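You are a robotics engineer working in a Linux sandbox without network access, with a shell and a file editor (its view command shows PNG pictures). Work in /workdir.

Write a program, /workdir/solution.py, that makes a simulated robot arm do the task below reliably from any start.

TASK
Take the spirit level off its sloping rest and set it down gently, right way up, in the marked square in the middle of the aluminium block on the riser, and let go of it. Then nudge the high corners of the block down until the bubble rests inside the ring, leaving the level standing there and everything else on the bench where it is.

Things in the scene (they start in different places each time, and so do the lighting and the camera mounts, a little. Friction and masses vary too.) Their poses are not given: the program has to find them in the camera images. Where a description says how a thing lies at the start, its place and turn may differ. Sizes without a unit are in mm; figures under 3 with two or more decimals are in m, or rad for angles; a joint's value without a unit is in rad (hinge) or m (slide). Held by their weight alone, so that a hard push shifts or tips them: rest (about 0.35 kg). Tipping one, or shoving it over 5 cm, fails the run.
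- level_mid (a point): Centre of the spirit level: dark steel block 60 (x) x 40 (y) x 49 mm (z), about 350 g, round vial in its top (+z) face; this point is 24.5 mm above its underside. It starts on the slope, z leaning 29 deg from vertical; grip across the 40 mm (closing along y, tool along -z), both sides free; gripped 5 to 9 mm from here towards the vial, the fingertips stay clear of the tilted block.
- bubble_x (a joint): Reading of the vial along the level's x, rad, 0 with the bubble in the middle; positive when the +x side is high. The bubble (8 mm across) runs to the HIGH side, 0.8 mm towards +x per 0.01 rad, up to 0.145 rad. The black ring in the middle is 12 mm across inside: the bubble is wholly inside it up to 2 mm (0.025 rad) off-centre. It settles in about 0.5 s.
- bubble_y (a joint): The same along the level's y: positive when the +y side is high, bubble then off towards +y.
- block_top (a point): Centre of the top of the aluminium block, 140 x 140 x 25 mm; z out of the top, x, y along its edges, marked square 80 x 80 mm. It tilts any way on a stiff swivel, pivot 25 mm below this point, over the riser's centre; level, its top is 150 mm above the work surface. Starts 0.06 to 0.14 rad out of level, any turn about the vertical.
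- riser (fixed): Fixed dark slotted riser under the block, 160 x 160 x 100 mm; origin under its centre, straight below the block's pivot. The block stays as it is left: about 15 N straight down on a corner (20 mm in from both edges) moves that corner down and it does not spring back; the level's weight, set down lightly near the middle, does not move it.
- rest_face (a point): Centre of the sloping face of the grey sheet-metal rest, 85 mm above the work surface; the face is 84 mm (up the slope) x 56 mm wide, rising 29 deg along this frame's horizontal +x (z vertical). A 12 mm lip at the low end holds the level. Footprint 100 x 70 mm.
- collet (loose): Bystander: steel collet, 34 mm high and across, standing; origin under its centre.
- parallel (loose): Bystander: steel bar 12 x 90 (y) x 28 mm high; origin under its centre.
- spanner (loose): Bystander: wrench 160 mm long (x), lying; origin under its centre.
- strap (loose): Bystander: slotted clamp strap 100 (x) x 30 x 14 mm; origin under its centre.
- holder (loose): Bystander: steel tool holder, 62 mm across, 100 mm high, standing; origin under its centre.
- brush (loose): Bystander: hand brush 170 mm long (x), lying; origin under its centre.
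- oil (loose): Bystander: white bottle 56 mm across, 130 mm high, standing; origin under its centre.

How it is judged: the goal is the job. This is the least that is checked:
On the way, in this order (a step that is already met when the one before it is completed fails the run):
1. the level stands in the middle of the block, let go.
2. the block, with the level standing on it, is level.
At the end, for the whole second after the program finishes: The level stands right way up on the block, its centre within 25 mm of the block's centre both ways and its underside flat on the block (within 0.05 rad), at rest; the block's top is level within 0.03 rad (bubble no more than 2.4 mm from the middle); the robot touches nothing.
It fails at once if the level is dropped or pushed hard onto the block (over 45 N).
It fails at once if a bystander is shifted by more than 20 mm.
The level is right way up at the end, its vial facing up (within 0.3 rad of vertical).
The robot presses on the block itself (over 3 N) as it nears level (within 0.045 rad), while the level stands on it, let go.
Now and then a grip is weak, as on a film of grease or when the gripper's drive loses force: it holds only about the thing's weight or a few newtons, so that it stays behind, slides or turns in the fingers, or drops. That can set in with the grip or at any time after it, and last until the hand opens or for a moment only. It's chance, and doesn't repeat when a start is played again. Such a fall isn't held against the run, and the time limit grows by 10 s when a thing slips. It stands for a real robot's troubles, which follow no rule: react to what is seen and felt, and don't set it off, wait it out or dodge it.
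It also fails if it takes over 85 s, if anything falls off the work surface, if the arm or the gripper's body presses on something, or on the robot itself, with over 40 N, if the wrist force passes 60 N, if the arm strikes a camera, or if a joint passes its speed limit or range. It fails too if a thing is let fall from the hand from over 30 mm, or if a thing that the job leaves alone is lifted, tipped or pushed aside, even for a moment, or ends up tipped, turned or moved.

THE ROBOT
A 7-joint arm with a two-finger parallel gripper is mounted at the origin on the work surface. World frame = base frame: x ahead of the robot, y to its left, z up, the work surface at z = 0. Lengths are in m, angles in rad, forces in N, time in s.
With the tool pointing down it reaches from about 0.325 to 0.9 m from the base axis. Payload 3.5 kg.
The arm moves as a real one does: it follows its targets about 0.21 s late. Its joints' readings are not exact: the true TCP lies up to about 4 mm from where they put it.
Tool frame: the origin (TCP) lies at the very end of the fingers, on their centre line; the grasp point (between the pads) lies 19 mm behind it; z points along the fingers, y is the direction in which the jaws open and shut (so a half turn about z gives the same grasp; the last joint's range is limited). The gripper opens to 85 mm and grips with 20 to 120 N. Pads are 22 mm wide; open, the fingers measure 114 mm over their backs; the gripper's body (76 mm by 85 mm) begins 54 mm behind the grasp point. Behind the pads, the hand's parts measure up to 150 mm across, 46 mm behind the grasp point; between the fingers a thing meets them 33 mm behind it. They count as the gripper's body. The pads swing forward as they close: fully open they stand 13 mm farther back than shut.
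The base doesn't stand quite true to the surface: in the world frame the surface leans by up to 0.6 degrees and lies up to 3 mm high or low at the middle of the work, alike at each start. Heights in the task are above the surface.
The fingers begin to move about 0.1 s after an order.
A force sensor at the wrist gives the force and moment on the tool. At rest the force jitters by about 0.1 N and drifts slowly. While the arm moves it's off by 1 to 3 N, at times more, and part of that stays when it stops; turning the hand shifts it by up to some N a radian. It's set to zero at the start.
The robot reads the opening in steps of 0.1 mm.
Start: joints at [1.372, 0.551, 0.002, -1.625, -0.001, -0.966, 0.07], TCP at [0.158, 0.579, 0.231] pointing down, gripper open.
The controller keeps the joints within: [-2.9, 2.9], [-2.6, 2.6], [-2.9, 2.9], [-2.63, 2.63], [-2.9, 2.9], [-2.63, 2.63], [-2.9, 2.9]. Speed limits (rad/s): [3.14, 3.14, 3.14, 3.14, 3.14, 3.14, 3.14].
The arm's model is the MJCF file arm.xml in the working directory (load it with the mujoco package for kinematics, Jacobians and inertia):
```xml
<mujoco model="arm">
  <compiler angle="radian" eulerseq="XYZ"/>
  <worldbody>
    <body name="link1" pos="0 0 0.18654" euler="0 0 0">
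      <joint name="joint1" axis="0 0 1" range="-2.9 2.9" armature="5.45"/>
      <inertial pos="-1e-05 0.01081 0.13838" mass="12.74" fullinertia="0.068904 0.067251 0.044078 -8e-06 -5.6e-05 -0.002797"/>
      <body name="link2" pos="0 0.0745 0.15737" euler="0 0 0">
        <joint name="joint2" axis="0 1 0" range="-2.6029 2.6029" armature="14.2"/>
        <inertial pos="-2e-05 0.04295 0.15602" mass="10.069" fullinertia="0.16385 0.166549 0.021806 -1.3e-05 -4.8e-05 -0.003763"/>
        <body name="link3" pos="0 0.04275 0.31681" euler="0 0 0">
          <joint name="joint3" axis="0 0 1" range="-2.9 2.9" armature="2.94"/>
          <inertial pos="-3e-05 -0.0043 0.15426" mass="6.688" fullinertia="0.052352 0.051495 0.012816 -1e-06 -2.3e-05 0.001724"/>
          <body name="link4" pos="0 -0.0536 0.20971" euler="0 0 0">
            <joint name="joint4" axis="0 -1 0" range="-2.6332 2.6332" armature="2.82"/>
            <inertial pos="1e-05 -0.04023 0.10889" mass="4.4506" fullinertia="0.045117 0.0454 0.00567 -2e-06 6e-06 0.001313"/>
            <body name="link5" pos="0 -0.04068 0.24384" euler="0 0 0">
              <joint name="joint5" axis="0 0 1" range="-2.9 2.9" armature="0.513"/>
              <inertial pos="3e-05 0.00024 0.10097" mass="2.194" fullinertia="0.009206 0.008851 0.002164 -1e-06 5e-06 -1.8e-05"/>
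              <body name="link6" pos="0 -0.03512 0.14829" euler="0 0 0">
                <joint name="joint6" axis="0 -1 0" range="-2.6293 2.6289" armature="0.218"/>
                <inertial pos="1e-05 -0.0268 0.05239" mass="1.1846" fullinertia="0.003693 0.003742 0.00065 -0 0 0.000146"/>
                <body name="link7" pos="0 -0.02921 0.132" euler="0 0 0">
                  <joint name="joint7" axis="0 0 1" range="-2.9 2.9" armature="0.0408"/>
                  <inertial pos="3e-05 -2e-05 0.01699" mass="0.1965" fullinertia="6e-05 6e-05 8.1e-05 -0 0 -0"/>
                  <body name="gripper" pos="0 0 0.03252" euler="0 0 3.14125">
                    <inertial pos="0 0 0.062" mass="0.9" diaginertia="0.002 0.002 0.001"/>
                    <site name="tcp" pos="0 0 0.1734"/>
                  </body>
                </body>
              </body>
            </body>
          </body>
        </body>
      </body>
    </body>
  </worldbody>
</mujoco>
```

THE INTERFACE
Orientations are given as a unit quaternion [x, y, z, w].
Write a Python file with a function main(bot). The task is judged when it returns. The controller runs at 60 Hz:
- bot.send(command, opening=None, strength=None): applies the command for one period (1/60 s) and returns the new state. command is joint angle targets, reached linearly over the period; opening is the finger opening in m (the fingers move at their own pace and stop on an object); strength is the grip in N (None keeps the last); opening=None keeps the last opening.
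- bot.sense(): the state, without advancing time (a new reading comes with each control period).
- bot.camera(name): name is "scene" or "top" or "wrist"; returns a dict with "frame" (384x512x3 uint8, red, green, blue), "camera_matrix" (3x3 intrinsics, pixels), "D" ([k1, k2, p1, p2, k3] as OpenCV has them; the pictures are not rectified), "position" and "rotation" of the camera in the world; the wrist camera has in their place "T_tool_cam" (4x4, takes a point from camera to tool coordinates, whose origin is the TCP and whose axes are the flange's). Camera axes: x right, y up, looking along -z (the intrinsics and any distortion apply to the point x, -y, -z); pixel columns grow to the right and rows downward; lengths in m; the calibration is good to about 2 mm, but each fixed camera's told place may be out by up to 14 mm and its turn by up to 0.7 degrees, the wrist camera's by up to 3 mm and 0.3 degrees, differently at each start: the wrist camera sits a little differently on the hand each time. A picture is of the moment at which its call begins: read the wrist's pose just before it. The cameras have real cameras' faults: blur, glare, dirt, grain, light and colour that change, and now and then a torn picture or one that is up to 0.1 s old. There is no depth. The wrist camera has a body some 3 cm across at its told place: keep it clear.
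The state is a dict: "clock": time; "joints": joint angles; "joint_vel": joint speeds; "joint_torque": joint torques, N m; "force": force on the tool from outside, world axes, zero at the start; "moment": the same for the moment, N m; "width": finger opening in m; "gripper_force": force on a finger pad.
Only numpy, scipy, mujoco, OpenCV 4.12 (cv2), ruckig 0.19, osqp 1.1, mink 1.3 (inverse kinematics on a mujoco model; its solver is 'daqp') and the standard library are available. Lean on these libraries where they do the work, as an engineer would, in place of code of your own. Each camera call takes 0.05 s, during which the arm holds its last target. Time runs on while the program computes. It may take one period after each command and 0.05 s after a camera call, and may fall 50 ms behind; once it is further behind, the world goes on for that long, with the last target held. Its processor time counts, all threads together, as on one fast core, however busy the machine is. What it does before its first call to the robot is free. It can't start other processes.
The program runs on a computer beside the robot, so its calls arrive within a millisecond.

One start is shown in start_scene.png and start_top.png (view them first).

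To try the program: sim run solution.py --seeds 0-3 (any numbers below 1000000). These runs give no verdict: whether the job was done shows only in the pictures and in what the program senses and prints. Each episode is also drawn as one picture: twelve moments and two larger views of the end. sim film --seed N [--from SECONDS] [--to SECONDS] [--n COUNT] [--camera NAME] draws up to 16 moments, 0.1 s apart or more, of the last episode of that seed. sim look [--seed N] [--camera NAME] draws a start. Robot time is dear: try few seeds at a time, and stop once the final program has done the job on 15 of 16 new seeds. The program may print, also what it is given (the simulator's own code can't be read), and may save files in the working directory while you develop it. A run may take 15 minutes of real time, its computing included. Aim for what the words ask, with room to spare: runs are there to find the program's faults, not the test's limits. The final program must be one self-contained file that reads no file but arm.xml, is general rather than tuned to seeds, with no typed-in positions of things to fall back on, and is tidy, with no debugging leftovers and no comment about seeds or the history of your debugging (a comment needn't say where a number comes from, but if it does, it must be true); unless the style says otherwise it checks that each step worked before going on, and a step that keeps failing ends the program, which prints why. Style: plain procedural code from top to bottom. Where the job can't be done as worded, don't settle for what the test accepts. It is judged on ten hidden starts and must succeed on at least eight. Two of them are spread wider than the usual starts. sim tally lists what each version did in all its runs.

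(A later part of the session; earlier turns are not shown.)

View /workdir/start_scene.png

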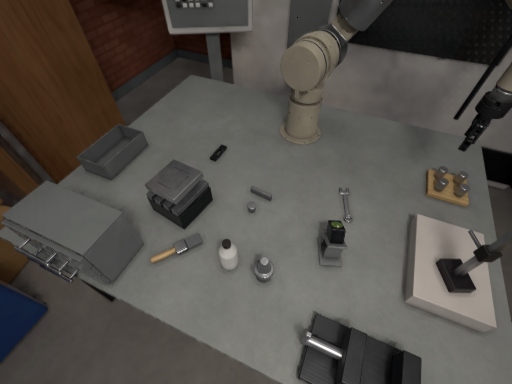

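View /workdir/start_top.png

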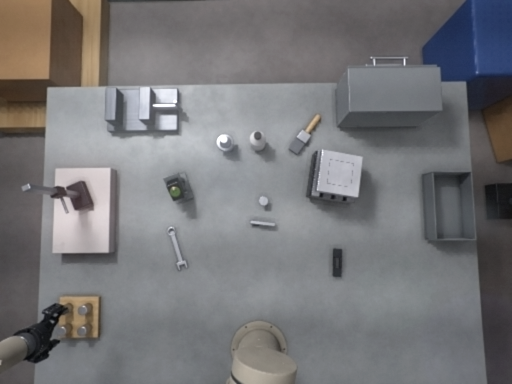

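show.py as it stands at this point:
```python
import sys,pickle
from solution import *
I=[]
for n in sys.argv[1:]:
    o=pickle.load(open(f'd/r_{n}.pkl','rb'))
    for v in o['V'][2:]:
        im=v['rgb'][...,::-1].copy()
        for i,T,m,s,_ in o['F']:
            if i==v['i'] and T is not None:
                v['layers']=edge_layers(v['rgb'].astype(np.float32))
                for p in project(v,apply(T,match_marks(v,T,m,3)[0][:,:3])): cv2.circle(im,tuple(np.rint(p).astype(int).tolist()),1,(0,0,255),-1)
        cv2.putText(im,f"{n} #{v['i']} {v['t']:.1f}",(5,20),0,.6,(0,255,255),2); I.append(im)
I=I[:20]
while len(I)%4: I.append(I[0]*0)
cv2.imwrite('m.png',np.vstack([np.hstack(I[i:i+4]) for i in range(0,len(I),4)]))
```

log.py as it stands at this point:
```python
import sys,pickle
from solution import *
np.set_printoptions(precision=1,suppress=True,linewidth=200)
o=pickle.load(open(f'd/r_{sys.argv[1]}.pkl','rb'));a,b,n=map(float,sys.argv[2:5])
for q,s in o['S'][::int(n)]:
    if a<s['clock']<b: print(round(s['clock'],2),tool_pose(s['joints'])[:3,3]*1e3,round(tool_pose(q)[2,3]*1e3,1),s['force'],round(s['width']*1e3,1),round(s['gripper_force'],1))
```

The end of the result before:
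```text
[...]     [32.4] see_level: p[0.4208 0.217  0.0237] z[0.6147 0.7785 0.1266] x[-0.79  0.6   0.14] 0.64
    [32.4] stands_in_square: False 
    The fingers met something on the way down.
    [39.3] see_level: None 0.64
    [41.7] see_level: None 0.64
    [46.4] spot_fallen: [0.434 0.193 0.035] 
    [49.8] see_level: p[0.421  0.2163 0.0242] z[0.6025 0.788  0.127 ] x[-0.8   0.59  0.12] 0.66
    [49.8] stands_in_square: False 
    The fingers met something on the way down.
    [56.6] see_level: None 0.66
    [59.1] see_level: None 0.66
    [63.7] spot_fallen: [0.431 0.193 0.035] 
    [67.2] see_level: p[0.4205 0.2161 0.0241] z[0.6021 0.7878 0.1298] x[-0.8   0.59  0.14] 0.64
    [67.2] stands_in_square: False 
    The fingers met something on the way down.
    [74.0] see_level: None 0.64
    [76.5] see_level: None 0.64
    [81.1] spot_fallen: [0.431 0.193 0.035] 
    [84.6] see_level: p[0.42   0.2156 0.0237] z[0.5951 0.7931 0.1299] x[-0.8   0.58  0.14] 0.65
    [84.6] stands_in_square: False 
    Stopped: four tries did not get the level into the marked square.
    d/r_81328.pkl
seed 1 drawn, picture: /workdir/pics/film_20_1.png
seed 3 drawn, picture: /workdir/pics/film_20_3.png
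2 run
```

```bash
cd /workdir; python show.py 48464; cp m.png m0.png; python show.py 81328; python log.py 48464 12.5 15.5 6; echo; python log.py 48464 25 26.6 8; echo; python log.py 48464 40.5 42 6; echo; python log.py 81328 35.5 38 8; sim tally | tail -2
```

View /workdir/m0.png

View /workdir/m.png

```text
12.91 [526.6 310.2  93.4] 93.0 [-1.8  0.6  3.6] 39.3 72.0
13.01 [526.5 310.3  93.3] 93.8 [-1.2 -0.1  2. ] 39.6 38.5
13.11 [526.4 310.3  93.1] 95.9 [-0.4  0.9 -0.4] 39.9 13.4
13.21 [526.1 310.   93.2] 99.2 [-0.6  1.2 -0.9] 39.9 12.9
13.31 [525.6 309.3  95.2] 102.8 [-0.5  1.3 -1.4] 39.9 12.1
13.41 [525.6 309.4  98.5] 105.8 [-1.3 -0.1 -1.5] 39.9 10.9
13.51 [525.9 309.3 102.3] 107.5 [-1.3  0.1 -0.7] 39.9 9.7
13.61 [526.2 309.6 105.3] 107.9 [-1.  -0.4 -1.5] 39.7 12.6
13.71 [526.3 309.9 106.9] 107.9 [-1.1 -0.  -1.7] 39.7 12.9
13.81 [526.2 309.9 107.4] 107.9 [-0.8  0.  -1.9] 39.7 12.9
13.91 [526.2 310.  107.6] 107.9 [-0.8  0.1 -1.8] 39.7 12.9
14.01 [526.2 309.9 107.6] 107.9 [-0.9  0.2 -2. ] 39.7 12.9
14.38 [526.2 310.  107.9] 107.9 [-1.3  0.  -1.9] 39.7 12.9
14.48 [526.2 310.  107.9] 107.1 [-1.4  0.3 -2. ] 39.7 12.9
14.58 [526.2 310.  107.9] 106.1 [-1.6  0.2 -1.9] 39.7 12.9
14.68 [526.3 310.  107.8] 105.1 [-2.2 -0.3  0.7] 39.7 13.3
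14.78 [526.6 310.1 106.9] 104.1 [-1.7 -0.8  1. ] 39.7 13.7
14.88 [526.6 310.2 105.8] 103.2 [-1.7 -0.3  1.1] 39.7 14.2
14.98 [526.7 310.3 104.7] 102.2 [-1.7 -0.5  1.3] 39.7 14.7
15.08 [526.7 310.3 103.7] 101.2 [-1.7 -0.8  1.3] 39.7 15.1
15.18 [526.7 310.3 102.7] 100.2 [-1.7 -0.6  1.1] 39.7 14.5
15.28 [526.6 310.2 101.7] 99.2 [-1.6 -0.2  0.6] 39.9 13.0
15.38 [526.4 310.3 100.5] 98.2 [-1.1 -0.5  1.1] 39.9 12.9
15.48 [526.3 310.3  99.3] 97.2 [-1.5 -0.3  1.1] 39.9 12.9

25.23 [526.9 312.1  93.4] 93.3 [-2.1  1.   4.2] 39.3 71.4
25.37 [526.8 312.1  93. ] 95.9 [-0.2  0.8 -0.7] 39.9 12.1
25.5 [526.1 311.2  93.6] 100.4 [-0.8  0.6 -2. ] 39.9 11.5
25.63 [525.9 311.   97.3] 104.9 [-1.  -0.  -1.3] 39.9 10.2
25.77 [526.3 311.  102.2] 107.5 [-1.3  0.2 -1.2] 39.9 8.8
25.9 [526.5 311.3 105.9] 107.9 [-1.2  0.3 -1.4] 39.9 11.7
26.03 [526.5 311.6 107.3] 107.9 [-0.9 -0.4 -1.2] 39.7 11.8
26.17 [526.5 311.6 107.5] 107.9 [-1.  -0.2 -1.5] 39.7 11.8
26.58 [526.5 311.6 107.8] 107.9 [-1.  -0.4 -1.6] 39.7 11.8

40.53 [527.  311.2 211.5] 212.1 [-1.1  1.  -2.8] 39.3 71.2
40.63 [527.9 308.5 211.9] 212.1 [-0.5  0.8 -2.7] 39.3 71.2
40.73 [528.3 301.6 211.9] 212.1 [-1.3  0.9 -3.7] 39.3 71.2
40.83 [530.3 288.9 212. ] 212.1 [-0.8  1.7 -2.7] 39.3 71.2
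40.93 [533.4 270.7 212.2] 212.1 [-1.8  0.7 -2.6] 39.3 71.2
41.43 [557.3 116.3 213.3] 212.1 [-1.5  0.5  1.3] 41.6 0.0
41.53 [562.9  77.6 213.4] 212.1 [-1.5 -0.2  1.8] 27.3 0.0
41.63 [568.2  38.9 213.7] 212.1 [-1.  -0.5 -1.6] 12.3 0.0
41.73 [572.9   1.2 213.7] 212.1 [-1.7  1.2  0.6] 0.2 0.0
41.83 [577.9 -33.9 213.6] 212.1 [-0.7 -0.  -0.4] 0.0 0.0
41.93 [582.5 -65.7 213.5] 212.1 [-0.8  0.9  0.7] 0.0 0.0

35.72 [416.6 213.   64.3] 65.4 [0.  0.3 8.4] 84.0 3.7
35.85 [416.6 213.   64.6] 74.0 [-0.6 -0.5  3.4] 84.0 1.8
35.98 [416.4 213.3  69.1] 89.0 [-0.2 -0.1 -0.7] 84.0 0.0
36.12 [416.6 213.1  82. ] 104.0 [-0.3  0.4 -0.7] 84.0 0.0
36.25 [417.4 213.7  97.1] 112.6 [-0.1  0.5 -0.1] 84.0 0.0
36.4 [417.6 213.9 108.9] 114.0 [-0.1 -0.3 -0.5] 84.0 0.0
36.53 [417.2 213.7 112.5] 120.9 [ 0.3 -0.2 -0.8] 85.0 0.0
36.67 [416.2 213.1 117.2] 147.5 [-0.5  0.1 -1.3] 85.0 0.0
36.8 [416.2 213.  136.2] 187.2 [-0.4  0.4 -1.4] 85.0 0.0
36.93 [417.3 213.6 169.8] 222.3 [ 0.6 -1.  -0.5] 85.0 0.0
37.07 [418.1 214.  205.5] 238.6 [-0.  -1.3  0.1] 85.0 0.0
37.2 [418.3 214.  229.6] 240.0 [0.3 0.3 0.3] 85.0 0.0
37.33 [417.4 213.8 236.8] 240.0 [ 0.2 -0.  -0.1] 85.0 0.0
37.47 [417.4 213.5 237.2] 240.0 [ 1.3 -0.2 -0.5] 85.0 0.0
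37.6 [418.2 212.4 237.3] 240.0 [ 0.1 -0.6 -0.6] 85.0 0.0
37.73 [419.6 210.6 237.8] 240.0 [ 0.7  0.  -0.3] 85.0 0.0
37.87 [421.4 207.9 239.1] 240.0 [-0.5  0.3 -0.2] 85.0 0.0
version 6, dev_drop.py: 2 runs, on seeds 1,3; peak wrist force 27 N, highest fall 162 mm, largest shift of a thing to be left alone 12 mm
The program as it stands hasn't run.
```

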